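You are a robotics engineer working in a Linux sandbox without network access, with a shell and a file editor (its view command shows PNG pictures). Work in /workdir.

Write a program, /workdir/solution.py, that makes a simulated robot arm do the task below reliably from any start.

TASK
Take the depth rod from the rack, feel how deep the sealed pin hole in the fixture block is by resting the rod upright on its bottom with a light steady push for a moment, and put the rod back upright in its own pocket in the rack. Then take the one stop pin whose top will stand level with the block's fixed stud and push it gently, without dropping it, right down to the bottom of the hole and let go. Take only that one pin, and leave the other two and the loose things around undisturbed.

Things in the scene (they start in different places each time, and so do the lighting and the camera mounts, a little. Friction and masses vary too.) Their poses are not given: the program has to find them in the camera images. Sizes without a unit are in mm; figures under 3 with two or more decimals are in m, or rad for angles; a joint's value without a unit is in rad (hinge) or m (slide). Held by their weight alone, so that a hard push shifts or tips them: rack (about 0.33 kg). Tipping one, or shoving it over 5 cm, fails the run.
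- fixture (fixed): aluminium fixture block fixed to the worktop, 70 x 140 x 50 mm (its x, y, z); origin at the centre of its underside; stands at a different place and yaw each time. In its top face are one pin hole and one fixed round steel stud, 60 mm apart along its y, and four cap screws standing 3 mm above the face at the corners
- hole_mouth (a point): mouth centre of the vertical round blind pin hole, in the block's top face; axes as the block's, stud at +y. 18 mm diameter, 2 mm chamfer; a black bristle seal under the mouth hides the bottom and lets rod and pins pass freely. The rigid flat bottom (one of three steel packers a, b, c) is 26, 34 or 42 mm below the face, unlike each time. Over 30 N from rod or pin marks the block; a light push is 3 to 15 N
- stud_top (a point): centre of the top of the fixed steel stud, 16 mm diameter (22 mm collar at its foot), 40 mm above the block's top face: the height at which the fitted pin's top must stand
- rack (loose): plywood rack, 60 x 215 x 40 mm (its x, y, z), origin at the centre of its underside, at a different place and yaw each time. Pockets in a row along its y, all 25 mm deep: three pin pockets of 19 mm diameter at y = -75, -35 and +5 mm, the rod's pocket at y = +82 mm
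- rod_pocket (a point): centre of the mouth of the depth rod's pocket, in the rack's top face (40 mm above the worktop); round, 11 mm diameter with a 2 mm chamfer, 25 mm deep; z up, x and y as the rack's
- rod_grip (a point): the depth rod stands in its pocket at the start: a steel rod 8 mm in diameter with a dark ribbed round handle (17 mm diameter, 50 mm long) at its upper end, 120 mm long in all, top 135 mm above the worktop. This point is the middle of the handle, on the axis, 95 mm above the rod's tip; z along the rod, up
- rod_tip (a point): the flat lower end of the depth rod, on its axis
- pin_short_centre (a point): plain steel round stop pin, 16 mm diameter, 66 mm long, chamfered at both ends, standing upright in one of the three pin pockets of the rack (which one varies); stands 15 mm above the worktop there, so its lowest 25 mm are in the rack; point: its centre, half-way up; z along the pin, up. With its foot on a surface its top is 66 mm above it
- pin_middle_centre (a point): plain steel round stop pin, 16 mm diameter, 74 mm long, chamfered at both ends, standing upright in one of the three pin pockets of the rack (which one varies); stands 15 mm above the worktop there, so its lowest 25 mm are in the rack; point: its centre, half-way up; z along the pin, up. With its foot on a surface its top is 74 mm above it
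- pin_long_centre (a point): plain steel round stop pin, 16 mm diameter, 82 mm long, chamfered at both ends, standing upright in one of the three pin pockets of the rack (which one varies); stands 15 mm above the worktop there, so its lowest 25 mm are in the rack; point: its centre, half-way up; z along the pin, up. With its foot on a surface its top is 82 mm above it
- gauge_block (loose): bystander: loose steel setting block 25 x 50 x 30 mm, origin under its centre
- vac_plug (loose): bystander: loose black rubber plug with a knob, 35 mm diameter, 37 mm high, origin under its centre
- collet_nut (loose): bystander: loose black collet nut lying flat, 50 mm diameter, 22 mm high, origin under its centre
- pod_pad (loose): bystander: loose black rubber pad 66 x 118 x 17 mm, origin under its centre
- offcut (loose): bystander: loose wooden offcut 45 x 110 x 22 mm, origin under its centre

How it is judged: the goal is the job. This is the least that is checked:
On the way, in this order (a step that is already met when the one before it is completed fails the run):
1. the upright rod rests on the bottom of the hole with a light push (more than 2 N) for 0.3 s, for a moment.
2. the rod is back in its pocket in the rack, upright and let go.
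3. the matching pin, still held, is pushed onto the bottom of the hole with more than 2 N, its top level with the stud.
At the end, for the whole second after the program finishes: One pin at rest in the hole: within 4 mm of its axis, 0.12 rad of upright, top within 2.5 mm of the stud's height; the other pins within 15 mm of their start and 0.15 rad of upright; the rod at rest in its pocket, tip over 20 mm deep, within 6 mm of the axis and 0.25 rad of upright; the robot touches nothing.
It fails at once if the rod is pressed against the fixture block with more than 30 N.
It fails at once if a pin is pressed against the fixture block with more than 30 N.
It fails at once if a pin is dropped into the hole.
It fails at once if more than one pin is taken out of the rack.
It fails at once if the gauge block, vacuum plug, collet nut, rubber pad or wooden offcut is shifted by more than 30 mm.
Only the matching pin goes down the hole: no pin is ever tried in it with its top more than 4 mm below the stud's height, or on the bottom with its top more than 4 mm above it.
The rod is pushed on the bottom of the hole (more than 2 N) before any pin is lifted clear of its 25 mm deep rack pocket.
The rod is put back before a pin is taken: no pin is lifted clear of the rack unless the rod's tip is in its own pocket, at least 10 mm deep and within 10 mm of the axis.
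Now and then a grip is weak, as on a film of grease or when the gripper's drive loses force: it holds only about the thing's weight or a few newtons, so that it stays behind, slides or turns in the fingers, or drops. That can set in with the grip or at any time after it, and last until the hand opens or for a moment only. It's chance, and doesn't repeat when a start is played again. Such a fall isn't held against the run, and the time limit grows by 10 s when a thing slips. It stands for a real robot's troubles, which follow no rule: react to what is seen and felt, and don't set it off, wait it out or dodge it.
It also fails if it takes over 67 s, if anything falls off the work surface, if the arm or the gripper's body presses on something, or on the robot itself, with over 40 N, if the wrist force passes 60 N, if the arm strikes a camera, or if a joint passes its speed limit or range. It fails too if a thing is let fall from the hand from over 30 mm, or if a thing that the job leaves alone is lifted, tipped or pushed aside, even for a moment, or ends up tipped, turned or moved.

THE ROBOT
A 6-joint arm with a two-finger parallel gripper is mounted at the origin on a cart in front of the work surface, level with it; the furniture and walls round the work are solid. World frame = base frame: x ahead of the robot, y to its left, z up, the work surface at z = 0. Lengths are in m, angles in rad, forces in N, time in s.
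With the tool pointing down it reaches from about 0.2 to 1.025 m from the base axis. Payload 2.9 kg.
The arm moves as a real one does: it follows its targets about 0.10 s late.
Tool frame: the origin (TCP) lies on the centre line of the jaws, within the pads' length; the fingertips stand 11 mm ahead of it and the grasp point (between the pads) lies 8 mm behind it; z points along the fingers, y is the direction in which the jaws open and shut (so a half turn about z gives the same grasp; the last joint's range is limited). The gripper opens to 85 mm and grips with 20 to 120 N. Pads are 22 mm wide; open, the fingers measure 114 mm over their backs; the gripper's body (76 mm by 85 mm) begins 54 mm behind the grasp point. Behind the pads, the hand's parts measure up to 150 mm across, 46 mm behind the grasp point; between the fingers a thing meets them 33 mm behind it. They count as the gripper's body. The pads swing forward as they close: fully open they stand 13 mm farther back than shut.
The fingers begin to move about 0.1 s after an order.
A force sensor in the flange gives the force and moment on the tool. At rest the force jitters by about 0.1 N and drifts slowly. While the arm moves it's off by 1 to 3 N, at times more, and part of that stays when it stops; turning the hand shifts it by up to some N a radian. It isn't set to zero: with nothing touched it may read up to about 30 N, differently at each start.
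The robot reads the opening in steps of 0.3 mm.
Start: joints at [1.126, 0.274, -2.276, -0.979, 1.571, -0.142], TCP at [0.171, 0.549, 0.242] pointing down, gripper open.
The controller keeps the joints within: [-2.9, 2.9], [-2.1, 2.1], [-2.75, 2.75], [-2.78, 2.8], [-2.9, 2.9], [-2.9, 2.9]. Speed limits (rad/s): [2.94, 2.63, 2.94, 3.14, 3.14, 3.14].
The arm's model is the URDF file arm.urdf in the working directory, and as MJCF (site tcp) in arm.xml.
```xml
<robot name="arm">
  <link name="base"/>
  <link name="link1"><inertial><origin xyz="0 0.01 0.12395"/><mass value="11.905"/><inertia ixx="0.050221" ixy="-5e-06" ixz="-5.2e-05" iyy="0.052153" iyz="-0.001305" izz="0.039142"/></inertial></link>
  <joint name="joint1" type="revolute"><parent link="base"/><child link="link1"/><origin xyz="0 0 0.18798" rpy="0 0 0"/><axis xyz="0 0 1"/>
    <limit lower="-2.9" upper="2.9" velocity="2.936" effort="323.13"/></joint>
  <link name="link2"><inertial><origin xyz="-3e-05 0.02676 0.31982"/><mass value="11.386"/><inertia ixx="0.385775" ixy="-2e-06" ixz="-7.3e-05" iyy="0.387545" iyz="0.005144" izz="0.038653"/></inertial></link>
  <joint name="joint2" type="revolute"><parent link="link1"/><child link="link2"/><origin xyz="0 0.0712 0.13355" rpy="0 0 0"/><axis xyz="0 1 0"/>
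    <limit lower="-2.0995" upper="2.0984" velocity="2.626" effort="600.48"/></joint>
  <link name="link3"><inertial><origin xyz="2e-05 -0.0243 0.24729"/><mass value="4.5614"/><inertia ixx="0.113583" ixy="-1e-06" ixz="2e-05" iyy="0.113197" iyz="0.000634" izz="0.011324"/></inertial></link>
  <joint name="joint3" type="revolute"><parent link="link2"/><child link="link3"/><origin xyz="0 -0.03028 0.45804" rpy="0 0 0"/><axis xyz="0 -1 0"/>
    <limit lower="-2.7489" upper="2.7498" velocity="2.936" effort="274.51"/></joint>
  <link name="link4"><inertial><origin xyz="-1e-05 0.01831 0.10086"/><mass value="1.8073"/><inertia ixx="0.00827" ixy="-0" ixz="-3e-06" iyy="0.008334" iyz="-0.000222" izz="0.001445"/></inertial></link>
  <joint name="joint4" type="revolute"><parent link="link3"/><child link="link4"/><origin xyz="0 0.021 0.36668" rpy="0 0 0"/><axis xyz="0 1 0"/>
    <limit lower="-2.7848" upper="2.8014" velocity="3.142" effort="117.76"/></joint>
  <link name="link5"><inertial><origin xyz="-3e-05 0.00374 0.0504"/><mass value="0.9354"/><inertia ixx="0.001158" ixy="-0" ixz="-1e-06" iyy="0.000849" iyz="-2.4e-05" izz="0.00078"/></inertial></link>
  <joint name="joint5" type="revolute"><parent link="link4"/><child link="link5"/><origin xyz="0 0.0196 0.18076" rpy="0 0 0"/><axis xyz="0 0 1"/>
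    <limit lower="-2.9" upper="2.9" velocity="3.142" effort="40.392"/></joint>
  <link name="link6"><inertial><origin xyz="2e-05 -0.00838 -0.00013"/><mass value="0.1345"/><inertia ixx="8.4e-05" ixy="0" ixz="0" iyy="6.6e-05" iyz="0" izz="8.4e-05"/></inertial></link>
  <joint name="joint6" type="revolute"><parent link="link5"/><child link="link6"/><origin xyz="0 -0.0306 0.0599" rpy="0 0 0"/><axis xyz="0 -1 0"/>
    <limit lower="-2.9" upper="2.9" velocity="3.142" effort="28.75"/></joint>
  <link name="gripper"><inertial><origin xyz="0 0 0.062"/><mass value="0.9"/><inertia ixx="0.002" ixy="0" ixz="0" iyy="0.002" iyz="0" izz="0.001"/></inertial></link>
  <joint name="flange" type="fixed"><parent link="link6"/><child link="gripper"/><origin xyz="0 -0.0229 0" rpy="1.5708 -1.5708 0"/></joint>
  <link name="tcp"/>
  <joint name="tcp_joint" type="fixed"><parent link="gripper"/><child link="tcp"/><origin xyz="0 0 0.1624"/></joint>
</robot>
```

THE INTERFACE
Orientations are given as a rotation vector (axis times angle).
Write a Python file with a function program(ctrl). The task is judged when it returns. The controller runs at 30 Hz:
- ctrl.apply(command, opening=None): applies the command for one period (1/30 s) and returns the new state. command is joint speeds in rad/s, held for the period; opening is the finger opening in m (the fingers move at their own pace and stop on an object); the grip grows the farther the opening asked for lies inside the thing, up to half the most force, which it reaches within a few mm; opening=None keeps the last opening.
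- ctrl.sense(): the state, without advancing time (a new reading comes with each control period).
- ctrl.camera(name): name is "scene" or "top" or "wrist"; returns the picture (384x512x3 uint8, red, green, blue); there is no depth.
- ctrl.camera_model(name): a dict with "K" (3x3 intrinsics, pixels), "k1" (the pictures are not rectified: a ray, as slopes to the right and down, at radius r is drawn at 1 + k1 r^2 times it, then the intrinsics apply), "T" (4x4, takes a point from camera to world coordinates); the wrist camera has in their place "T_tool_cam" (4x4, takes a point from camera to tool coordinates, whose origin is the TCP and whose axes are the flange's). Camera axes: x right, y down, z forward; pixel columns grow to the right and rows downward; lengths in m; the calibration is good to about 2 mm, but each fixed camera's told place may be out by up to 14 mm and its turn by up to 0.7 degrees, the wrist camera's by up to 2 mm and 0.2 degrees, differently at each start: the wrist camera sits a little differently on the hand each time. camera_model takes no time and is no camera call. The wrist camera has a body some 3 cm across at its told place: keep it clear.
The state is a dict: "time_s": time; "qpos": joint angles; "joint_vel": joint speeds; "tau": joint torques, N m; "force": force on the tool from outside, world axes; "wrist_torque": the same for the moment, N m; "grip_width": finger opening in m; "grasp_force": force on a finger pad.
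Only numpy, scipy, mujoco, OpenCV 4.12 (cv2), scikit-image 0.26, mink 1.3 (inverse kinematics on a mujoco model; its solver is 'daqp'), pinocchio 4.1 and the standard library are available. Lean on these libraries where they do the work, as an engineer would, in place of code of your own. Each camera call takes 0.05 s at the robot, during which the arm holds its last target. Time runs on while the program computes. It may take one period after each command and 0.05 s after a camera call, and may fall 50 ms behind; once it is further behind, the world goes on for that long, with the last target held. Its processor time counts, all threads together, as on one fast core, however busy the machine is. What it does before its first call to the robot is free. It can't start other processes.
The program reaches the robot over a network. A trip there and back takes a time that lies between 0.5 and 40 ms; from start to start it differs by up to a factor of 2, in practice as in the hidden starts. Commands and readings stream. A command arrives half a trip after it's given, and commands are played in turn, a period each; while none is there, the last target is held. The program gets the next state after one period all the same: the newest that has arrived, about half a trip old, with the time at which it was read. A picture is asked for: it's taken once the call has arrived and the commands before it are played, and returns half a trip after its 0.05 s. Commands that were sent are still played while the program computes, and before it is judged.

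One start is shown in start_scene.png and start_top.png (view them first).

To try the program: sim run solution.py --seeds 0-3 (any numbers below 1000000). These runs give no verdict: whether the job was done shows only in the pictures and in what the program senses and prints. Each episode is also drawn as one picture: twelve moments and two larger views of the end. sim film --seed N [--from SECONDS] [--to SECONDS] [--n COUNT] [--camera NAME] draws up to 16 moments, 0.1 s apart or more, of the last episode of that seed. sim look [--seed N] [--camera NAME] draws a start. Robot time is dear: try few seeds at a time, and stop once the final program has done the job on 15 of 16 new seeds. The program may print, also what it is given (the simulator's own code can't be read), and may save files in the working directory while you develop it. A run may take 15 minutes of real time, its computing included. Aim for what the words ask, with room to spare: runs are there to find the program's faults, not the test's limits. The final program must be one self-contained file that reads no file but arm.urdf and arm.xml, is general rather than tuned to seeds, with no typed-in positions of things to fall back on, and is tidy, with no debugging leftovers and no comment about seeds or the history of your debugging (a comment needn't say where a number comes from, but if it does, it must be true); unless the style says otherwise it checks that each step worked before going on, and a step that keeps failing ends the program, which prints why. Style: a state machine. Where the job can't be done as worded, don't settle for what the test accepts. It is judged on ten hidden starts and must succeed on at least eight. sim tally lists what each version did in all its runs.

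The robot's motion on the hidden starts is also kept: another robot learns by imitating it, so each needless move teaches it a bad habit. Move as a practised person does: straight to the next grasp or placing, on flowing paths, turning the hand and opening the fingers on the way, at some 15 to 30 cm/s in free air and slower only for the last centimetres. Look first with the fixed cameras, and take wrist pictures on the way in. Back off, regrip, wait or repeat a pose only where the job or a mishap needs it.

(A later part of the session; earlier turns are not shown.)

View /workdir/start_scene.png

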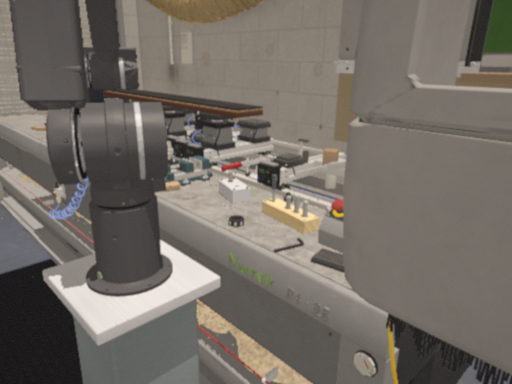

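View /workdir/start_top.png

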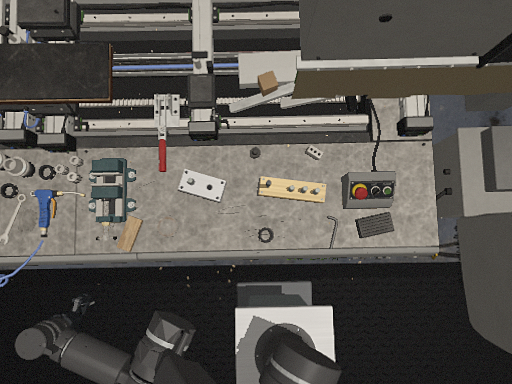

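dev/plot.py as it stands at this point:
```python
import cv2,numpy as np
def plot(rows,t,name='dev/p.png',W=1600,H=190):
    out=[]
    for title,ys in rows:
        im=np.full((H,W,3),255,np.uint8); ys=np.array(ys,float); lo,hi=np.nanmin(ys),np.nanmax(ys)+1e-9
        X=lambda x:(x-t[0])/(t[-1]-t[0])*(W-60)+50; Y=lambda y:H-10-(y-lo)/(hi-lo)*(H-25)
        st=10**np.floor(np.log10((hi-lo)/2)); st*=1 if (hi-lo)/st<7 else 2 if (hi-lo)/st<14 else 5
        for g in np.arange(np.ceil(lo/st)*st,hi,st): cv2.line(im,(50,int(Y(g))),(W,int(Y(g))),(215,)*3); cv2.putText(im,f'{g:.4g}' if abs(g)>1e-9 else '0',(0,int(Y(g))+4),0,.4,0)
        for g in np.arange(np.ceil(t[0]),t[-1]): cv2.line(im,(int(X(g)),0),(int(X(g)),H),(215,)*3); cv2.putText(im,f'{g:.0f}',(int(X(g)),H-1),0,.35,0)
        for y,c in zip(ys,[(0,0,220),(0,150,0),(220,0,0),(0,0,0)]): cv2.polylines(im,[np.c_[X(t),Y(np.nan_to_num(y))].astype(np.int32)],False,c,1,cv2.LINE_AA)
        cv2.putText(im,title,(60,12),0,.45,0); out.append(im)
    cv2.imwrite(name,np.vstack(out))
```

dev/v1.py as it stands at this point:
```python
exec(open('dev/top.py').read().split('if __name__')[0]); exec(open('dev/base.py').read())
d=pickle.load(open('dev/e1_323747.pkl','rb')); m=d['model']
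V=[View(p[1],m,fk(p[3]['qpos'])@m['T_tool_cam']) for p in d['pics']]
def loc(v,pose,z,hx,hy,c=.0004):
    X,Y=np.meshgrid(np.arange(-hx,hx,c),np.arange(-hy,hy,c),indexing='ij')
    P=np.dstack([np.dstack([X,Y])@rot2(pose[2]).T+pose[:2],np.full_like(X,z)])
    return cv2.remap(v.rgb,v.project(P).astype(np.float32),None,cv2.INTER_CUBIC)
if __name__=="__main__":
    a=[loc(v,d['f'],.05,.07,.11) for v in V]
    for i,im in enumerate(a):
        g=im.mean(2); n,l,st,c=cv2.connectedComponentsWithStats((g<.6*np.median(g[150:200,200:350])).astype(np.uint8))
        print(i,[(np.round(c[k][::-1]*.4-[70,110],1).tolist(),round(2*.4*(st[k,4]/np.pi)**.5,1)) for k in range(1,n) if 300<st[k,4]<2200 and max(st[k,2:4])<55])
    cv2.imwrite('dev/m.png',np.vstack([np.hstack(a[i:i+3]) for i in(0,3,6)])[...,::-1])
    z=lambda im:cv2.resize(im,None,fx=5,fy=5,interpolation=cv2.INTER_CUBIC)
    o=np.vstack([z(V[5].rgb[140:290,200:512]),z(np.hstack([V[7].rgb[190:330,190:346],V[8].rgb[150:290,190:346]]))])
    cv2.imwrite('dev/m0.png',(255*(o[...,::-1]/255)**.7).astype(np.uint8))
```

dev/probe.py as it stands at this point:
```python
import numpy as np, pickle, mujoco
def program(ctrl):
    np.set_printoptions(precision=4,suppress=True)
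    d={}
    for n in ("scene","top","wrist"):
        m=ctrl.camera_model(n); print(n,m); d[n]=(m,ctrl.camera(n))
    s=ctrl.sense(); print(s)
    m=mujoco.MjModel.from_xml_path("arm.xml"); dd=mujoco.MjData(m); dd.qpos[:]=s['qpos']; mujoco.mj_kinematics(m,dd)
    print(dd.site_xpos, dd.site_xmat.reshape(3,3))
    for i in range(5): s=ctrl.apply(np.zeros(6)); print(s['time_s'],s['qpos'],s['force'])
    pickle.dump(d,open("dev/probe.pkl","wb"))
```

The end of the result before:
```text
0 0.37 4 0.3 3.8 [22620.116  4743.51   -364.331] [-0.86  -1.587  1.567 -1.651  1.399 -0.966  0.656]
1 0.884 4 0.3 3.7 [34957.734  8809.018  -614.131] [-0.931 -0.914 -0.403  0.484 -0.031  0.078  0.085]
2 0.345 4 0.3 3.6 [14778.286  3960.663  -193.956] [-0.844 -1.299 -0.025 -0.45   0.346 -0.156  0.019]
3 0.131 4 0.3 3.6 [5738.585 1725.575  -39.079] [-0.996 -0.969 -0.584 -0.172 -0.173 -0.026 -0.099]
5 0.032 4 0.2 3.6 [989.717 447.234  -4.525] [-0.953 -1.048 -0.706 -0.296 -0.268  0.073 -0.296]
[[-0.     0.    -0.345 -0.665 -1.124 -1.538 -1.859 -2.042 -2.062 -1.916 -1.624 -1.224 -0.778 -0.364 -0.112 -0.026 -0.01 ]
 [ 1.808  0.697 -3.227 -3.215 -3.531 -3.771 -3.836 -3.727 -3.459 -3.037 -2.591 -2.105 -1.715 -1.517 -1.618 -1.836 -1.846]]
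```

```bash
cd /workdir; cat > dev/v6.py <<'E'
exec(open('dev/v1.py').read().split('\nif __name__')[0])
def pad(img):
    v=View(img,m,m['T_tool_cam']); Z,Y=np.meshgrid(np.arange(.02,-.05,-.0002),np.arange(-.065,.065,.0002),indexing='ij')
    im=cv2.remap(v.rgb,v.project(np.dstack([Z*0+.011,Y,Z])).astype(np.float32),None,cv2.INTER_CUBIC); im=(255*(im/255)**.6).astype(np.uint8)
    im[::50,25::5]=(255,0,0); im[::5,25::50]=(255,0,0); return im
p0=pickle.load(open('dev/probe.pkl','rb'))['wrist'][1]
a=[pad(i) for i in (p0,V[0].rgb,V[4].rgb,V[5].rgb,V[6].rgb,V[8].rgb)]
b=[loc(v,d['r']+[-.012,-.008,0],.04,.06,.13)[:,:650] for v in (V[5],V[8])]
for im in b: im[::25,::5]=(255,0,0); im[::5,::25]=(255,0,0)
cv2.imwrite('dev/m.png',np.vstack([np.hstack(a[i:i+2]) for i in (0,2,4)]+[np.hstack(b)])[...,::-1])
for v in (V[4],V[5],V[8]):
    im=loc(v,d['r']+[-.012,-.008,0],.04,.06,.13).astype(float); g=(im[...,1]-im[...,2])/(im[...,1]+1)
    n,l,st,c=cv2.connectedComponentsWithStats((g<.22).astype(np.uint8)); k=[k for k in range(1,n) if 150<st[k,4]<600]; c=c[k]*.4
    print(np.linalg.norm(c[:,None]-c,axis=2).round(1),(2*.4*(st[k,4]/np.pi)**.5))
E
python dev/v6.py
```

View /workdir/dev/m.png

```text
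[[  0.   44.3 205. ]
 [ 44.3   0.  200.2]
 [205.  200.2   0. ]] [8.34695561 8.50411701 8.91348123]
[[  0.   44.3 205.2]
 [ 44.3   0.  200.4]
 [205.2 200.4   0. ]] [8.32251352 8.41985617 9.02703334]
[[  0.   44.3 204.5]
 [ 44.3   0.  199.7]
 [204.5 199.7   0. ]] [8.44401649 8.49213093 8.62306149]
```

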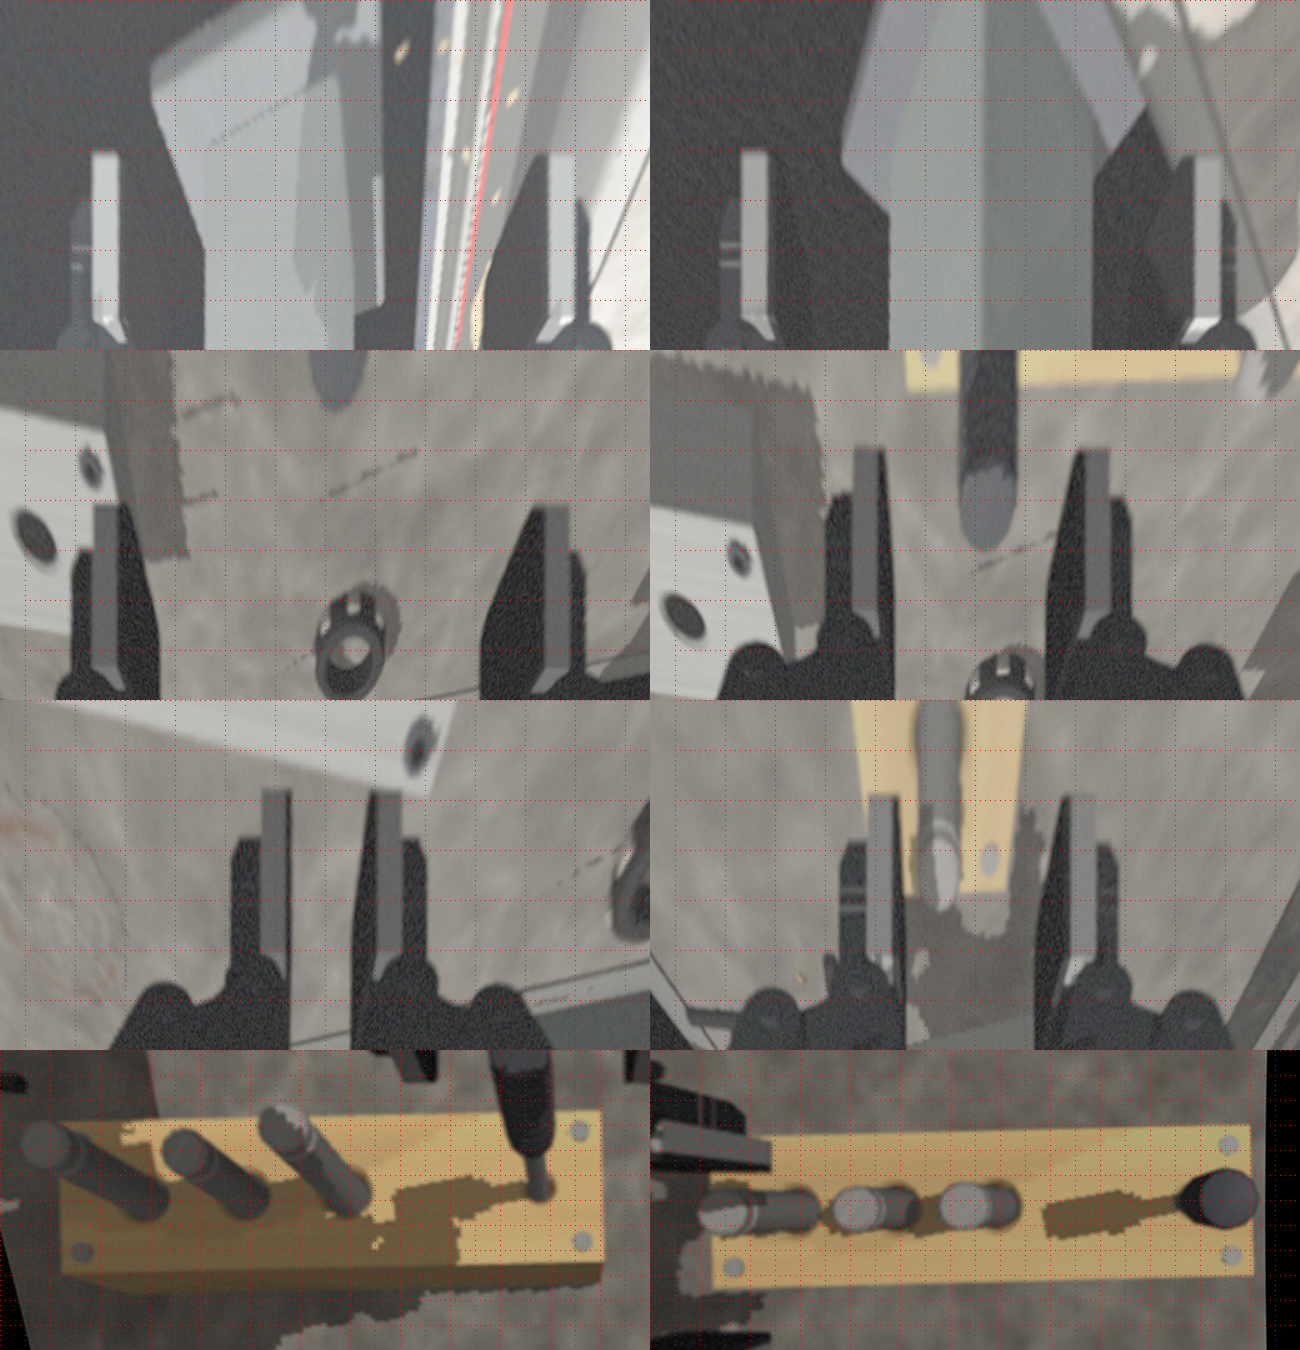

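```bash
cd /workdir; cat > dev/ba.py <<'E'
from scipy.optimize import least_squares
from scipy.interpolate import CubicHermiteSpline as H
np.set_printoptions(precision=2,suppress=True,linewidth=170)
def circle(x,y,z,r,n,pol):
    a=np.arange(n)*2*np.pi/n; N=np.c_[np.cos(a),np.sin(a),0*a]; return np.c_[[x,y,z]+r*N,pol*N]
def rect(hx,hy,z,step=.008):
    o=[]
    for s in(-1,1):
        o+=[[s*hx,y,z,-s,0,0] for y in np.arange(-hy+.005,hy-.004,step)]+[[x,s*hy,z,0,-s,0] for x in np.arange(-hx+.005,hx-.004,step/2)]
    return np.array(o)
C=[(a,b) for a in(-1,1) for b in(-1,1)]
PARTS=[[rect(.035,.07,.05),circle(0,-.025,.048,.009,24,1),np.vstack([circle(a*.026,b*.061,.053,.0048,8,1) for a,b in C])],[rect(.03,.1075,.04),np.vstack([circle(a*.022,b*.0995,.0402,.0042,10,1) for a,b in C])]]
def place(p,P): return np.concatenate([P[...,:2]@rot2(p[2]).T+p[:2],P[...,2:]],-1)
def edges(v,ch,pose,O,rng):
    s=np.arange(-rng,rng+1e-9,.0004); W=place(pose,O[:,None,:3]+s[:,None]*O[:,None,3:]); uv=v.project(W)
    g=np.gradient(cv2.remap(ch,uv.astype(np.float32),None,cv2.INTER_CUBIC),axis=1); k=g[:,1:-1].argmax(1)+1; i=np.arange(len(O))
    a,b,c=g[i,k-1],g[i,k],g[i,k+1]; f=np.clip(.5*(a-c)/np.minimum(a-2*b+c,-1e-6),-1,1)
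    u=uv[i,k]+f[:,None]*(uv[i,k+1]-uv[i,k]); P=O[:,:3]; t=v.project(place(pose,P+.001*np.cross([0,0,1],O[:,3:])))-v.project(place(pose,P)); n=t[:,::-1]*[1,-1]/np.linalg.norm(t,axis=1)[:,None]
    ok=(b>1.2)&(b>a)&(b>c)&(u[:,0]>3)&(u[:,0]<508)&(u[:,1]>3)&(u[:,1]<240)
    return P[ok],n[ok],u[ok]
def adj(v,x):
    T=v.T@np.linalg.inv(m['T_tool_cam']); X=m['T_tool_cam'].copy(); X[:3,3]+=x[:3]*1e-3; X[:3,:3]=X[:3,:3]@Rot.from_rotvec(x[3:6]*1e-3).as_matrix()
    K=m['K'].copy(); K[[0,1],[0,1]]*=1+x[6]/100; K[:2,2]+=x[7:9]
    return View(v.rgb,dict(K=K,k1=m['k1']+x[9]/100),T@X)
def ba(V,f,r,sig):
    x=np.r_[np.zeros(10),f*1e3,r*1e3]
    for rng in (.008,.005,.003,.002):
        obs=[]
        for i,v in enumerate(V):
            im=cv2.GaussianBlur(v.rgb.astype(np.float32),(0,0),.7); ch=[im.mean(2),(im[...,0]+im[...,1])/2-im[...,2]]
            obs+=[(i,o,j,*edges(adj(v,x),ch[o],x[10+3*o:13+3*o]/1e3,O,rng)) for o in(0,1) for j,O in enumerate(PARTS[o])]
        def res(x):
            W=[adj(v,x) for v in V]; return [((W[i].project(place(x[10+3*o:13+3*o]/1e3,P))-u)*n).sum(1) for i,o,j,P,n,u in obs]
        x=least_squares(lambda x:np.r_[np.arcsinh(np.concatenate(res(x))/.3)*.5,x[:10]/sig],x).x
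    return x,obs,res(x)
E
cat > dev/v7.py <<'E'
exec(open('dev/v1.py').read().split('\nif __name__')[0]); exec(open('dev/ba.py').read())
f=d['f'].copy(); f[:2]+=rot2(f[2])@[-.01,-.012]; r=d['r']+[-.012,-.008,.02]; r[:2]+=rot2(r[2])@[.002,.003]
for sig in ([2]*3+[3]*3+[1e-3]*4,[2]*3+[3]*3+[1,1e-3,1e-3,1e-3],[2]*3+[3]*3+[1,3,3,1]):
    x,obs,rs=ba(V[4:],f,r,np.array(sig)); print(x,np.median(abs(np.concatenate(rs))))
for o,e in zip(obs,rs):
    if len(e): print(o[:3],len(e),np.round([np.median(e),np.median(abs(e))],2))
E
python dev/v7.py
```

```text
[   1.28   -0.19    0.93    3.52   -5.67   -8.76   -0.      0.      0.     -0.    501.67  243.32 -326.22  532.34  -17.06 -179.28] 0.2124678182892552
[   1.19   -0.19    1.1     3.65   -5.61   -8.83   -0.06    0.      0.     -0.    501.67  243.3  -326.26  532.36  -17.09 -179.13] 0.21212332887607457
[   0.81    0.7     0.79    0.61   -3.05   -8.81    0.01    1.81    1.67   -0.02  501.82  243.19 -326.81  532.48  -17.19 -178.99] 0.21123005954835572
(0, 0, 0) 21 [-0.13  0.16]
(0, 0, 2) 7 [-0.74  0.77]
(0, 1, 0) 68 [-0.08  0.16]
(0, 1, 1) 35 [-0.18  0.31]
(1, 1, 0) 69 [-0.07  0.15]
(1, 1, 1) 34 [-0.07  0.37]
(2, 0, 0) 63 [-0.11  0.11]
(2, 0, 1) 24 [-0.29  0.4 ]
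(2, 0, 2) 30 [-0.22  0.52]
(2, 1, 0) 31 [-0.09  0.14]
(2, 1, 1) 20 [-0.24  0.64]
(3, 0, 0) 45 [-0.02  0.09]
(3, 0, 1) 24 [-0.59  0.72]
(3, 0, 2) 15 [-0.    0.46]
(4, 1, 0) 56 [-0.16  0.16]
(4, 1, 1) 20 [-0.33  0.46]
```

```bash
cd /workdir; cat > solution.py <<'E'
"""Gauge the sealed pin hole with the depth rod, then fit the matching stop pin."""
import itertools
from collections import deque

import cv2
import mink
import mujoco
import numpy as np
from scipy.interpolate import CubicHermiteSpline
from scipy.spatial.transform import Rotation

cv2.setNumThreads(1)

# ---------------------------------------------------------------- the parts (m)
FACE_Z = 0.050
STUD_TOP_Z = 0.090
HOLE_Y, STUD_Y = -0.025, 0.035
RACK_Z = 0.040
POCKET_FLOOR_Z = 0.015
PIN_POCKETS_Y = (-0.075, -0.035, 0.005)
ROD_POCKET_Y = 0.082
HOLE_DEPTHS = np.array([0.026, 0.034, 0.042])
PIN_LENGTHS = HOLE_DEPTHS + STUD_TOP_Z - FACE_Z
PIN_RADIUS = 0.008
ROD_LENGTH = 0.120
CORNERS = list(itertools.product((-1, 1), repeat=2))
UP = np.array([0.0, 0.0, 1.0])

DT = 1 / 30


def place(pose, points):
    """Points of a part that stands at pose (x, y, yaw), in world coordinates."""
    c, s = np.cos(pose[2]), np.sin(pose[2])
    return np.asarray(points) @ np.array([[c, s, 0], [-s, c, 0], [0, 0, 1]]) + [pose[0], pose[1], 0]


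# ---------------------------------------------------------------- the arm
class Stroke:
    """A smooth change of the hand's pose (x, y, z, yaw); overlapping strokes add up to a flowing path."""
    SPEED, TURN_RATE, ACCELERATION = 0.27, 1.9, 0.7

    def __init__(self, change, delay=0.0, speed=SPEED):
        self.change = np.array(change, float)
        length = max(np.linalg.norm(self.change[:3]), abs(self.change[3]) * speed / self.TURN_RATE)
        self.ramp = max(0.15, min(speed / self.ACCELERATION, np.sqrt(length / self.ACCELERATION)))
        self.duration = self.ramp + max(self.ramp, length / speed)
        self.clock = -delay

    def share(self, t):
        """The share of the change that is done t seconds after the stroke began."""
        def run_up(t):
            u = np.clip(t, 0, self.ramp)
            return (u - self.ramp / np.pi * np.sin(np.pi * u / self.ramp)) / 2 + np.maximum(t - self.ramp, 0)
        braking = self.duration - self.ramp
        return (run_up(t) - run_up(t - braking)) / braking

    def advance(self):
        self.clock += DT
        return self.change * (self.share(self.clock) - self.share(self.clock - DT))

    @property
    def time_left(self):
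        return self.duration - self.clock


class Arm:
    """Streams the strokes under way to the joints, the tool pointing down."""
    # The joint servos, as identified from logged torques.
    STIFFNESS = np.array([4700.0, 8800, 3960, 1725, 600, 450])
    DAMPING = np.array([364.0, 614, 194, 39, 6, 4.5])
    FRICTION = np.array([15.0, 46, 16, 6, 0, 1.7])
    INERTIA = np.array([15.0, 38, 12.5, 1.3, 0, 0.2])
    INTEGRAL_RATE, INTEGRAL_FREEZE_SPEED = 3.8, 0.3
    MAX_JOINT_SPEED = 2.4

    def __init__(self, ctrl):
        model = mujoco.MjModel.from_xml_path("arm.xml")
        self.planned, self.probe = mink.Configuration(model), mink.Configuration(model)
        self.task = mink.FrameTask("tcp", "site", position_cost=1.0, orientation_cost=0.3)
        self.ctrl = ctrl
        self.states = deque([ctrl.sense()], maxlen=12)
        self.sent = np.array(self.state["qpos"])
        self.planned.update(self.sent)
        tool = self.tool()
        self.pose = np.r_[tool[:3, 3], np.arctan2(tool[1, 0], tool[0, 0])]
        self.strokes = []
        self.opening = None
        self.speed, self.sliding, self.lead, self.wound_up = np.zeros((4, 6))

    @property
    def state(self):
        return self.states[-1]

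    @property
    def goal(self):
        """Where the strokes under way end."""
        return self.pose + sum(s.change * (1 - s.share(s.clock)) for s in self.strokes)

    @property
    def position(self):
        return self.tool()[:3, 3]

    def tool(self, q=None):
        self.probe.update(self.state["qpos"] if q is None else q)
        return self.probe.get_transform_frame_to_world("tcp", "site").as_matrix()

    def add(self, stroke):
        self.strokes.append(stroke)
        return stroke

    def steer(self, xy):
        """Bend the path under way so that it ends over xy."""
        return self.add(Stroke([*(xy[:2] - self.goal[:2]), 0, 0]))

    def tick(self, velocity=(0, 0, 0)):
        """One control period along the strokes, plus an extra velocity of the hand."""
        self.pose = self.pose + np.r_[velocity, 0] * DT + sum(s.advance() for s in self.strokes)
        self.strokes = [s for s in self.strokes if s.time_left > 0]
        before = self.planned.q
        turn = mink.SO3.from_rpy_radians(np.pi, 0, self.pose[3])
        self.task.set_target(mink.SE3.from_rotation_and_translation(turn, self.pose[:3]))
        for _ in range(2):
            self.planned.integrate_inplace(mink.solve_ik(self.planned, [self.task], DT, "daqp", damping=1e-9), DT)
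        target = self.planned.q + self._friction_lead((self.planned.q - before) / DT)
        command = np.clip((target - self.sent) / DT, -self.MAX_JOINT_SPEED, self.MAX_JOINT_SPEED)
        self.sent = self.sent + command * DT
        self._note(self.ctrl.apply(command, self.opening))

    def _friction_lead(self, speed):
        """Offset of the joint targets that supplies the friction and inertia torques; it fades
        as the servos' own integrators take over. Without it the hand strays mm from a straight line."""
        self.sliding = np.clip(self.sliding + speed * DT / 1e-4, -1, 1)
        torque = self.FRICTION * self.sliding + self.INERTIA * (speed - self.speed) / DT
        self.speed = speed
        lag = self.DAMPING / self.STIFFNESS
        self.lead = self.lead + DT / (DT + lag) * (torque / self.STIFFNESS - self.wound_up - self.lead)
        if np.abs(speed).max() < self.INTEGRAL_FREEZE_SPEED:
            self.wound_up = self.wound_up + self.INTEGRAL_RATE * DT * self.lead
        return self.lead

    def _note(self, state):
        if state["time_s"] > self.state["time_s"]:
            self.states.append(state)

    def run_until(self, done):
        while self.strokes and not done():
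            self.tick()

    def finish(self):
        self.run_until(lambda: False)

    def picture(self):
        """A wrist picture, with the tool's frame when it was taken and that frame's rate of change."""
        rgb = self.ctrl.camera("wrist")
        self._note(self.ctrl.sense())
        joints = CubicHermiteSpline(*([s[key] for s in self.states] for key in ("time_s", "qpos", "joint_vel")))
        taken = self.state["time_s"] - 0.058
        early, tool, late = (self.tool(joints(taken + dt)) for dt in (-0.01, 0, 0.01))
        return rgb, tool, (late - early) / 0.02


# ---------------------------------------------------------------- pictures
class View:
    """A picture, and the camera frame it was taken from."""

    def __init__(self, rgb, model, frame):
        self.K, self.k1, self.frame = np.asarray(model["K"]), model["k1"], np.asarray(frame)
        self.rgb = cv2.GaussianBlur(rgb.astype(np.float32), (0, 0), 0.7)
        self.grey = cv2.transform(self.rgb, np.full((1, 3), 1 / 3))
        self.yellow = cv2.transform(self.rgb, np.array([[0.5, 0.5, -1.0]]))

    def project(self, points, frame=None):
        frame = self.frame if frame is None else frame
        local = (points - frame[:3, 3]) @ frame[:3, :3]
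        slopes = np.clip(local[..., :2] / np.maximum(local[..., 2:], 1e-3), -1.3, 1.3)
        slopes = slopes * (1 + self.k1 * (slopes ** 2).sum(-1, keepdims=True))
        return slopes * self.K.diagonal()[:2] + self.K[:2, 2]

    def sample(self, channel, points, frame=None):
        """A channel's values at a 2-D array of points."""
        pixels = self.project(points, frame).astype(np.float32)
        return cv2.remap(channel, pixels, None, cv2.INTER_CUBIC, borderMode=cv2.BORDER_REPLICATE)

    def edges(self, channel, points, normals, tangents, reach, frame=None):
        """Search along each normal for the steepest rise of the channel.
        Returns the pixels found, the outline's normals in the picture and the rise per mm."""
        step = 0.0004
        offsets = np.arange(-reach, reach + step / 2, step)
        slope = np.gradient(self.sample(channel, points[:, None] + offsets[:, None] * normals[:, None], frame), axis=1)
        best = slope[:, 1:-1].argmax(1) + 1
        a, b, c = (slope[np.arange(len(points)), best + i] for i in (-1, 0, 1))
        offset = offsets[best] + step * np.clip((a - c) / 2 / np.minimum(a - 2 * b + c, -1e-6), -1, 1)
        found = points + offset[:, None] * normals
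        pixels = self.project(found, frame)
        along = self.project(found + 1e-3 * tangents, frame) - pixels
        across = along[:, ::-1] * [1, -1] / (np.linalg.norm(along, axis=1, keepdims=True) + 1e-9)
        inside = ((pixels > 3) & (pixels < np.array(channel.shape[::-1]) - 4)).all(1)
        return pixels, across, np.where(inside & (b >= a) & (b >= c), b * 1e-3 / step, 0)


def ring(count):
    angles = np.linspace(0, 2 * np.pi, count, endpoint=False)
    return np.c_[np.cos(angles), np.sin(angles), np.zeros(count)]


def spot_outline(centre, radius, count):
    """Rows of (point, direction in which the picture brightens) round a dark spot."""
    return np.c_[centre + radius * ring(count), ring(count)]


def face_outline(half_x, half_y, z):
    """The same round a bright rectangle."""
    return np.array([[s * half_x, y, z, -s, 0, 0] for s in (-1, 1) for y in np.linspace(-0.93, 0.93, 20) * half_y]
                    + [[x, s * half_y, z, 0, -s, 0] for s in (-1, 1) for x in np.linspace(-0.85, 0.85, 12) * half_x])


CELL = 0.003


def cover(distance):
    return np.clip(0.5 - distance / CELL, 0, 1)


class Part:
    """How the top face of the fixture or the rack looks: a bright rectangle with dark spots, in some channel."""

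    def __init__(self, name, index, channel, half_size, spots, hidden_spots=()):
        self.name, self.index, self.channel, self.z = name, index, channel, half_size[2]
        self.half_size = half_size
        self.spots = [*spots, *hidden_spots]
        self.outline = np.vstack([face_outline(*half_size)]
                                 + [spot_outline(s[:3], s[3], round(s[3] * 2400)) for s in spots])

    def template(self, yaw):
        half = int(np.hypot(*self.half_size[:2]) / CELL) + 5
        u, v = np.mgrid[-half:half + 1, -half:half + 1] * CELL
        x, y = u * np.cos(yaw) + v * np.sin(yaw), v * np.cos(yaw) - u * np.sin(yaw)
        outside = np.maximum(abs(x) - self.half_size[0], abs(y) - self.half_size[1])
        dark = sum(cover(np.hypot(x - s[0], y - s[1]) - s[3]) for s in self.spots)
        face, rim = cover(outside) - dark, cover(outside - 3 * CELL) - cover(outside)
        return (1.7 * face / face.sum() - rim / rim.sum() - 0.7 * dark / dark.sum()).astype(np.float32)

    def search(self, view, centre, reach, templates):
        """The pose, to within a cell or two, at which one of the (yaw, template) pairs fits the view best."""
        margin = len(templates[0][1]) // 2
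        nx, ny = (int(r / CELL) + margin for r in reach)
        x, y = np.mgrid[-nx:nx + 1, -ny:ny + 1] * CELL
        grid = np.dstack([x + centre[0], y + centre[1], np.full_like(x, self.z)])
        plan = view.sample(getattr(view, self.channel), grid)
        fits = [(*cv2.minMaxLoc(cv2.matchTemplate(plan, t, cv2.TM_CCORR))[1::2], yaw) for yaw, t in templates]
        _, (column, row), yaw = max(fits)
        return np.r_[grid[row + margin, column + margin, :2], yaw]


# Layout of the vector that Scene estimates.
MOUNT_SHIFT, MOUNT_TURN, PICTURE_LAG, JITTER = slice(0, 3), slice(3, 6), 6, slice(7, 10)
FIXTURE = Part("fixture", slice(10, 13), "grey", (0.035, 0.070, FACE_Z),
               [(0, HOLE_Y, FACE_Z - 0.0025, 0.009)] + [(a * 0.026, b * 0.061, FACE_Z + 0.002, 0.005) for a, b in CORNERS])
RACK = Part("rack", slice(13, 16), "yellow", (0.030, 0.1075, RACK_Z),
            [(a * 0.022, b * 0.0995, RACK_Z + 0.0005, 0.0042) for a, b in CORNERS],
            [(0, y, RACK_Z, PIN_RADIUS) for y in (*PIN_POCKETS_Y, ROD_POCKET_Y)])


class Scene:
    """Estimates the poses of fixture and rack together with the wrist camera's mounting and timing,
    with an iterated Kalman filter on the outlines seen in the wrist pictures."""
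    WORKTOP_CENTRE, WORKTOP_REACH = (0.54, 0.12), (0.16, 0.40)
    HAND_ROW = 240                      # the fingers reach up to this row of the wrist picture

    def __init__(self):
        yaws = np.radians(np.arange(-60, 61, 5))
        self.templates = {part: [(yaw, part.template(yaw)) for yaw in yaws] for part in (FIXTURE, RACK)}
        self.x = np.zeros(16)
        self.covariance = np.diag(np.r_[[0.002] * 3, [0.007] * 3, 0.01, np.ones(9)] ** 2)
        self.model = None
        self.pin_evidence = np.zeros((3, 3))

    def point(self, part, y, z=0.0):
        return place(self.x[part.index], [0, y, z])

    def loosen(self, index, sigmas):
        self.covariance[index, :] = self.covariance[:, index] = 0
        self.covariance[index, index] = np.diag(np.square(sigmas))

    def survey(self, ctrl):
        """Rough poses from the overhead camera."""
        self.model, top = ctrl.camera_model("wrist"), ctrl.camera_model("top")
        view = View(ctrl.camera("top"), top, top["T"])
        for part in (FIXTURE, RACK):
            self.x[part.index] = part.search(view, self.WORKTOP_CENTRE, self.WORKTOP_REACH, self.templates[part])

    def mount(self, x):
        mount = np.array(self.model["T_tool_cam"])
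        mount[:3, 3] += x[MOUNT_SHIFT]
        mount[:3, :3] = mount[:3, :3] @ Rotation.from_rotvec(x[MOUNT_TURN]).as_matrix()
        return mount

    def camera(self, view, x):
        frame = (view.tool + x[PICTURE_LAG] * view.tool_rate) @ self.mount(x)
        frame[:3, 3] += x[JITTER]
        return frame

    def look(self, arm):
        rgb, tool, rate = arm.picture()
        view = View(rgb, self.model, np.eye(4))
        view.tool, view.tool_rate = tool, rate
        self.x[JITTER] = 0
        self.loosen(JITTER, 0.0002 + 0.005 * np.abs(rate[:3, 3]))
        view.frame = self.camera(view, self.x)
        return view

    def acquire(self, view, part):
        """Find a part afresh, within some cm of where it is believed to be."""
        pose = self.x[part.index]
        near = [t for t in self.templates[part] if abs(t[0] - pose[2]) < 0.14]
        self.x[part.index] = part.search(view, pose, (0.045, 0.045), near)
        self.loosen(part.index, (0.01, 0.01, 0.1))

    def _outline_errors(self, view, part, x, reach):
        pose = x[part.index]
        normals = place([0, 0, pose[2]], part.outline[:, 3:])
        pixels, across, rise = view.edges(getattr(view, part.channel), place(pose, part.outline[:, :3]),
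                                          normals, np.cross(UP, normals), reach, self.camera(view, x))
        seen = (rise > 2) & (pixels[:, 1] < self.HAND_ROW)
        points, pixels, across = part.outline[seen, :3], pixels[seen], across[seen]
        return lambda x: ((view.project(place(x[part.index], points), self.camera(view, x)) - pixels) * across).sum(1)

    def refine(self, view, part, reaches=(0.005, 0.002)):
        """Fit a part's outline to the view; False, and nothing changed, if too little of it fits."""
        x, prior = self.x.copy(), np.linalg.inv(self.covariance)
        for reach in reaches:
            errors = self._outline_errors(view, part, x, reach)
            x, information, left = robust_fit(errors, x, self.x, prior)
        good = (np.abs(left) < 0.7).sum()
        print(part.name, good, len(left), np.round(x * 1e3, 1))
        if good < max(40, 0.55 * len(left)):
            return False
        self.x, self.covariance = x, np.linalg.inv(information)
        view.frame = self.camera(view, x)
        return True

    def size_up_pins(self, view):
        """Add up, for each pocket and each length, how clearly the view shows the rim of a pin's top there."""
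        normals = ring(28)
        shifts = np.array([[x, y, 0] for x in (-1, 0, 1) for y in (-1, 0, 1)]) * 0.0007
        for (i, y), (j, length) in itertools.product(enumerate(PIN_POCKETS_Y), enumerate(PIN_LENGTHS)):
            centres = self.point(RACK, y, POCKET_FLOOR_Z + length) + shifts[:, None]
            inner, outer = (np.log(view.sample(view.rgb, centres + r * normals).clip(0) + 10) for r in (0.0064, 0.0088))
            contrast = np.linalg.norm(inner - outer, axis=2)
            self.pin_evidence[i, j] += np.minimum(contrast, 0.3).mean(1).max() / 0.3

    def pin_order(self):
        """The index of the pin's length for each pocket, and the lead of this order over the next best."""
        ranked = sorted((self.pin_evidence[range(3), order].sum(), order) for order in itertools.permutations(range(3)))
        return ranked[-1][1], ranked[-1][0] - ranked[-2][0]


def swing(arm, goal, leave_z, enter_z, obstacles=()):
    """Plan up, across and down as one curve: straight up to leave_z, straight down from enter_z,
    and over the obstacles (xy, radius, z). Returns the stroke across."""
    start = arm.goal
    across = Stroke((goal - start) * [1, 1, 0, 1])
    t = np.arange(0, across.duration, DT / 2)
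    path = start[:2] + across.share(t)[:, None] * across.change[:2]
    floor = np.full(len(t), -1.0)
    for xy, radius, z in [(start, 0.03, leave_z), (goal, 0.03, enter_z), *obstacles]:
        floor = np.where(np.linalg.norm(path - xy[:2], axis=1) < radius, np.maximum(floor, z), floor)
    floor[np.minimum(*(np.linalg.norm(path - end[:2], axis=1) for end in (start, goal))) < 0.0003] = -1
    peak = max(floor.max() + 0.012, start[2], goal[2])
    up, down = Stroke([0, 0, peak - start[2], 0], speed=0.22), Stroke([0, 0, goal[2] - peak, 0], speed=0.2)
    delays = np.arange(0, 8, DT)
    wait = next(d for d in delays if (start[2] + up.change[2] * up.share(t + d) >= floor).all())
    risen = start[2] + up.change[2] * up.share(t + wait)
    across.clock = -wait
    down.clock = -next(d for d in delays if (risen + down.change[2] * down.share(t + wait - d) >= floor).all())
    arm.strokes += [up, across, down]
    return up, across, down


def program(ctrl):
    scene = Scene()
    arm = Arm(ctrl)
    scene.survey(ctrl)
    print(scene.x[10:])
    rod = lambda: scene.point(RACK, ROD_POCKET_Y)
    hole = lambda: scene.point(FIXTURE, HOLE_Y)
    yaw = scene.x[RACK.index][2]
    a = arm.add(Stroke(np.r_[rod()[:2], 0.215, yaw] - arm.goal))
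    arm.run_until(lambda: np.linalg.norm(arm.pose[:2] - rod()[:2]) < 0.085)
    arm.opening = 0.04
    arm.add(Stroke([0, 0, -0.05, 0], delay=0.1))
    v = scene.look(arm)
    for part in (FIXTURE, RACK):
        scene.acquire(v, part); scene.refine(v, part, (0.009, 0.004, 0.002)); arm.tick()
    arm.steer(rod())
    arm.run_until(lambda: max(s.time_left for s in arm.strokes) < 0.05)
    v = scene.look(arm)
    for part in (FIXTURE, RACK):
        scene.refine(v, part); arm.tick()
    scene.size_up_pins(v); print(scene.pin_evidence, scene.pin_order())
    arm.steer(rod()); arm.add(Stroke([0, 0, 0.110 - arm.goal[2], 0])); arm.finish()

    def grip():
        arm.opening = 0.005
        for _ in range(16): arm.tick()
        scene.refine(scene.look(arm), RACK)
        return arm.position

    def push(zmin, speed=0.007):
        for _ in range(4): arm.tick([0, 0, -speed])
        base = np.mean([s["force"] for s in list(arm.states)[-3:]], 0)
        while arm.state["force"][2] - base[2] < 2.5 and arm.pose[2] > zmin:
            arm.tick([0, 0, -speed])
        for _ in range(25):
            arm.tick([0, 0, np.clip((arm.state["force"][2] - base[2] - 7) * 0.0003, -0.003, 0.005)])
        scene.look(arm)
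        return arm.position[2]

    p0 = grip()
    u, a, d = swing(arm, np.r_[hole()[:2], 0.095 + 0.028, yaw], 0.095 + 0.046, 0.095 + 0.062, [(hole(), 0.08, 0.095 + 0.07)])
    arm.run_until(lambda: a.clock > 0); scene.refine(scene.look(arm), RACK)
    arm.run_until(lambda: a.time_left < 0.1); scene.refine(scene.look(arm), FIXTURE); arm.steer(hole()); arm.finish()
    z = push(0.095 + 0.004); depth = FACE_Z - (z - p0[2] + 0.015); print("depth", depth)
    k = int(np.argmin(abs(HOLE_DEPTHS - depth)))
    u, a, d = swing(arm, np.r_[p0[:2], 0.095 + 0.045, yaw], 0.095 + 0.056, 0.095 + 0.05, [(hole(), 0.07, 0.095 + 0.06)])
    arm.finish(); scene.refine(scene.look(arm), RACK)
    arm.add(Stroke([0, 0, -0.027, 0], speed=0.04)); arm.finish()
    print("pocket", push(0.107) - p0[2])
    arm.opening = 0.036
    for _ in range(8): arm.tick()
    order, _ = scene.pin_order(); pin = lambda: scene.point(RACK, PIN_POCKETS_Y[order.index(k)])
    top = 0.015 + PIN_LENGTHS[k]; hang = PIN_LENGTHS[k] - 0.017; yaw = scene.x[RACK.index][2] + np.pi / 2
    u, a, d = swing(arm, np.r_[pin()[:2], 0.125, yaw], 0.152, 0.13, [(rod(), 0.055, 0.155)])
    arm.finish(); scene.refine(scene.look(arm), RACK)
    arm.steer(pin()); arm.add(Stroke([0, 0, top - 0.017 - arm.goal[2], 0])); arm.finish()
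    p1 = grip()
    u, a, d = swing(arm, np.r_[hole()[:2], hang + 0.056, yaw], hang + 0.105, hang + 0.07, [(rod(), 0.035, hang + 0.148)])
    arm.run_until(lambda: a.clock > 0); scene.refine(scene.look(arm), RACK)
    arm.run_until(lambda: d.time_left < 0.1); scene.refine(scene.look(arm), FIXTURE); arm.steer(hole()); arm.finish()
    scene.refine(scene.look(arm), FIXTURE)
    print("pin top", push(0.07) - p1[2] + top)
    arm.opening = 0.036
    for _ in range(8): arm.tick()
    arm.add(Stroke([0, 0, 0.07, 0])); arm.finish(); scene.refine(scene.look(arm), FIXTURE)
E
cat > dev/rec.py <<'E'

_program=program
_Arm=Arm
class Arm(_Arm):
    def __init__(s,c,*a):
        super().__init__(c,*a); c.arm=s
class _Rec:
    def __init__(s,c): s.c=c; s.log=[]; s.pics=[]; s.arm=None
    def apply(s,cmd,opening=None):
        st=s.c.apply(cmd,opening); s.log.append((s.arm.pose.copy(),s.arm.planned.q,st,np.array(cmd),opening)); return st
    def sense(s): return s.c.sense()
    def camera_model(s,n): return s.c.camera_model(n)
    def camera(s,n):
        im=s.c.camera(n); s.pics.append((n,im,None,s.c.sense(),len(s.log))); return im
def program(ctrl):
    import pickle,zlib
    np.set_printoptions(precision=4,suppress=True,linewidth=200)
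    r=_Rec(ctrl)
    try: _program(r)
    finally:
        n='%04x'%(zlib.crc32(r.pics[0][1].tobytes())&0xffff); print('LOG',n)
        pickle.dump(dict(log=r.log,pics=r.pics,models={k:ctrl.camera_model(k) for k in('wrist','top','scene')}),open(f'dev/logs/tmp_{n}.pkl','wb'))
E
cat > dev/run.sh <<'E'
#!/bin/bash
# usage: run.sh seeds [extra.py]
cd /workdir; mkdir -p dev/logs; cat solution.py dev/rec.py $2 > dev/try.py; sim run dev/try.py --seeds $1 | tee dev/last.txt | grep -v -e LOG -e printed:
awk '/^seed [0-9]+:/{s=$2; sub(":","",s)} /LOG/{system("mv dev/logs/tmp_"$2".pkl dev/logs/"s".pkl")}' dev/last.txt; cat dev/last.txt >> dev/all.txt
E
cat > dev/show.py <<'E'
import sys; sys.path.insert(0,'dev'); import numpy as np,cv2
exec(open('dev/base.py').read()); from plot import plot
d=pickle.load(open(f'dev/logs/{sys.argv[1]}.pkl','rb')); L=d['log']
t=np.array([l[2]['time_s'] for l in L]); P=np.array([l[0] for l in L]); X=np.array([fk(l[2]['qpos'])[:3,3] for l in L]); F=np.array([l[2]['force'] for l in L]); n=np.arange(len(t))
E=X-np.array([np.interp(n-3.7,n,P[:,j]) for j in range(3)]).T
k=(t>float(sys.argv[2]))&(t<float(sys.argv[3])) if len(sys.argv)>2 else t>0
plot([('z',[X[k,2]*1e3]),('speed',[np.linalg.norm(np.gradient(X,t+n*1e-7,axis=0),axis=1)[k]]),('err xyz',np.clip(E[k].T*1e3,-4,4)),('Fxy',(F[k]-F[k][0]).T[:2]),('Fz',[F[k,2]-F[k][0,2]]),('width, grasp force',np.array([[l[2]['grip_width']*1e3,l[2]['grasp_force']] for l in L])[k].T)],t[k])
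ims=[cv2.putText(p[1][...,::-1].copy(),f"{p[3]['time_s']:.1f}",(5,20),0,.7,(0,0,255),2) for p in d['pics']][:20]; ims+=[ims[0]*0]*(-len(ims)%4)
cv2.imwrite('dev/m.png',np.vstack([np.hstack(ims[i:i+4]) for i in range(0,len(ims),4)]))
E
chmod +x dev/run.sh; dev/run.sh 3; python dev/show.py 3
```

View /workdir/dev/p.png

View /workdir/dev/m.png

```text
seed 3: stopped at 2.43 s: the program stopped with an error, or used up its computing time (2.43 s, 0.05 s of it while the program computed)
  peaks (forces smoothed over 0.04 s; joint_speed as a share of its limit): {'wrist_N': 1.11, 'joint_speed': 0.21}
    Traceback (most recent call last):
      File "/workdir/dev/try.py", line 464, in program
        try: _program(r)
             ~~~~~~~~^^^
      File "/workdir/dev/try.py", line 395, in program
        scene.acquire(v, part); scene.refine(v, part, (0.009, 0.004, 0.002)); arm.tick()
                                ~~~~~~~~~~~~^^^^^^^^^^^^^^^^^^^^^^^^^^^^^^^^
      File "/workdir/dev/try.py", line 334, in refine
        x, information, left = robust_fit(errors, x, self.x, prior)
                               ^^^^^^^^^^
    NameError: name 'robust_fit' is not defined
    [ 0.486   0.228   0.0873  0.498  -0.048  -0.1745]
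seed 3 drawn, picture: /workdir/pics/film_4_3.png
1 run
```

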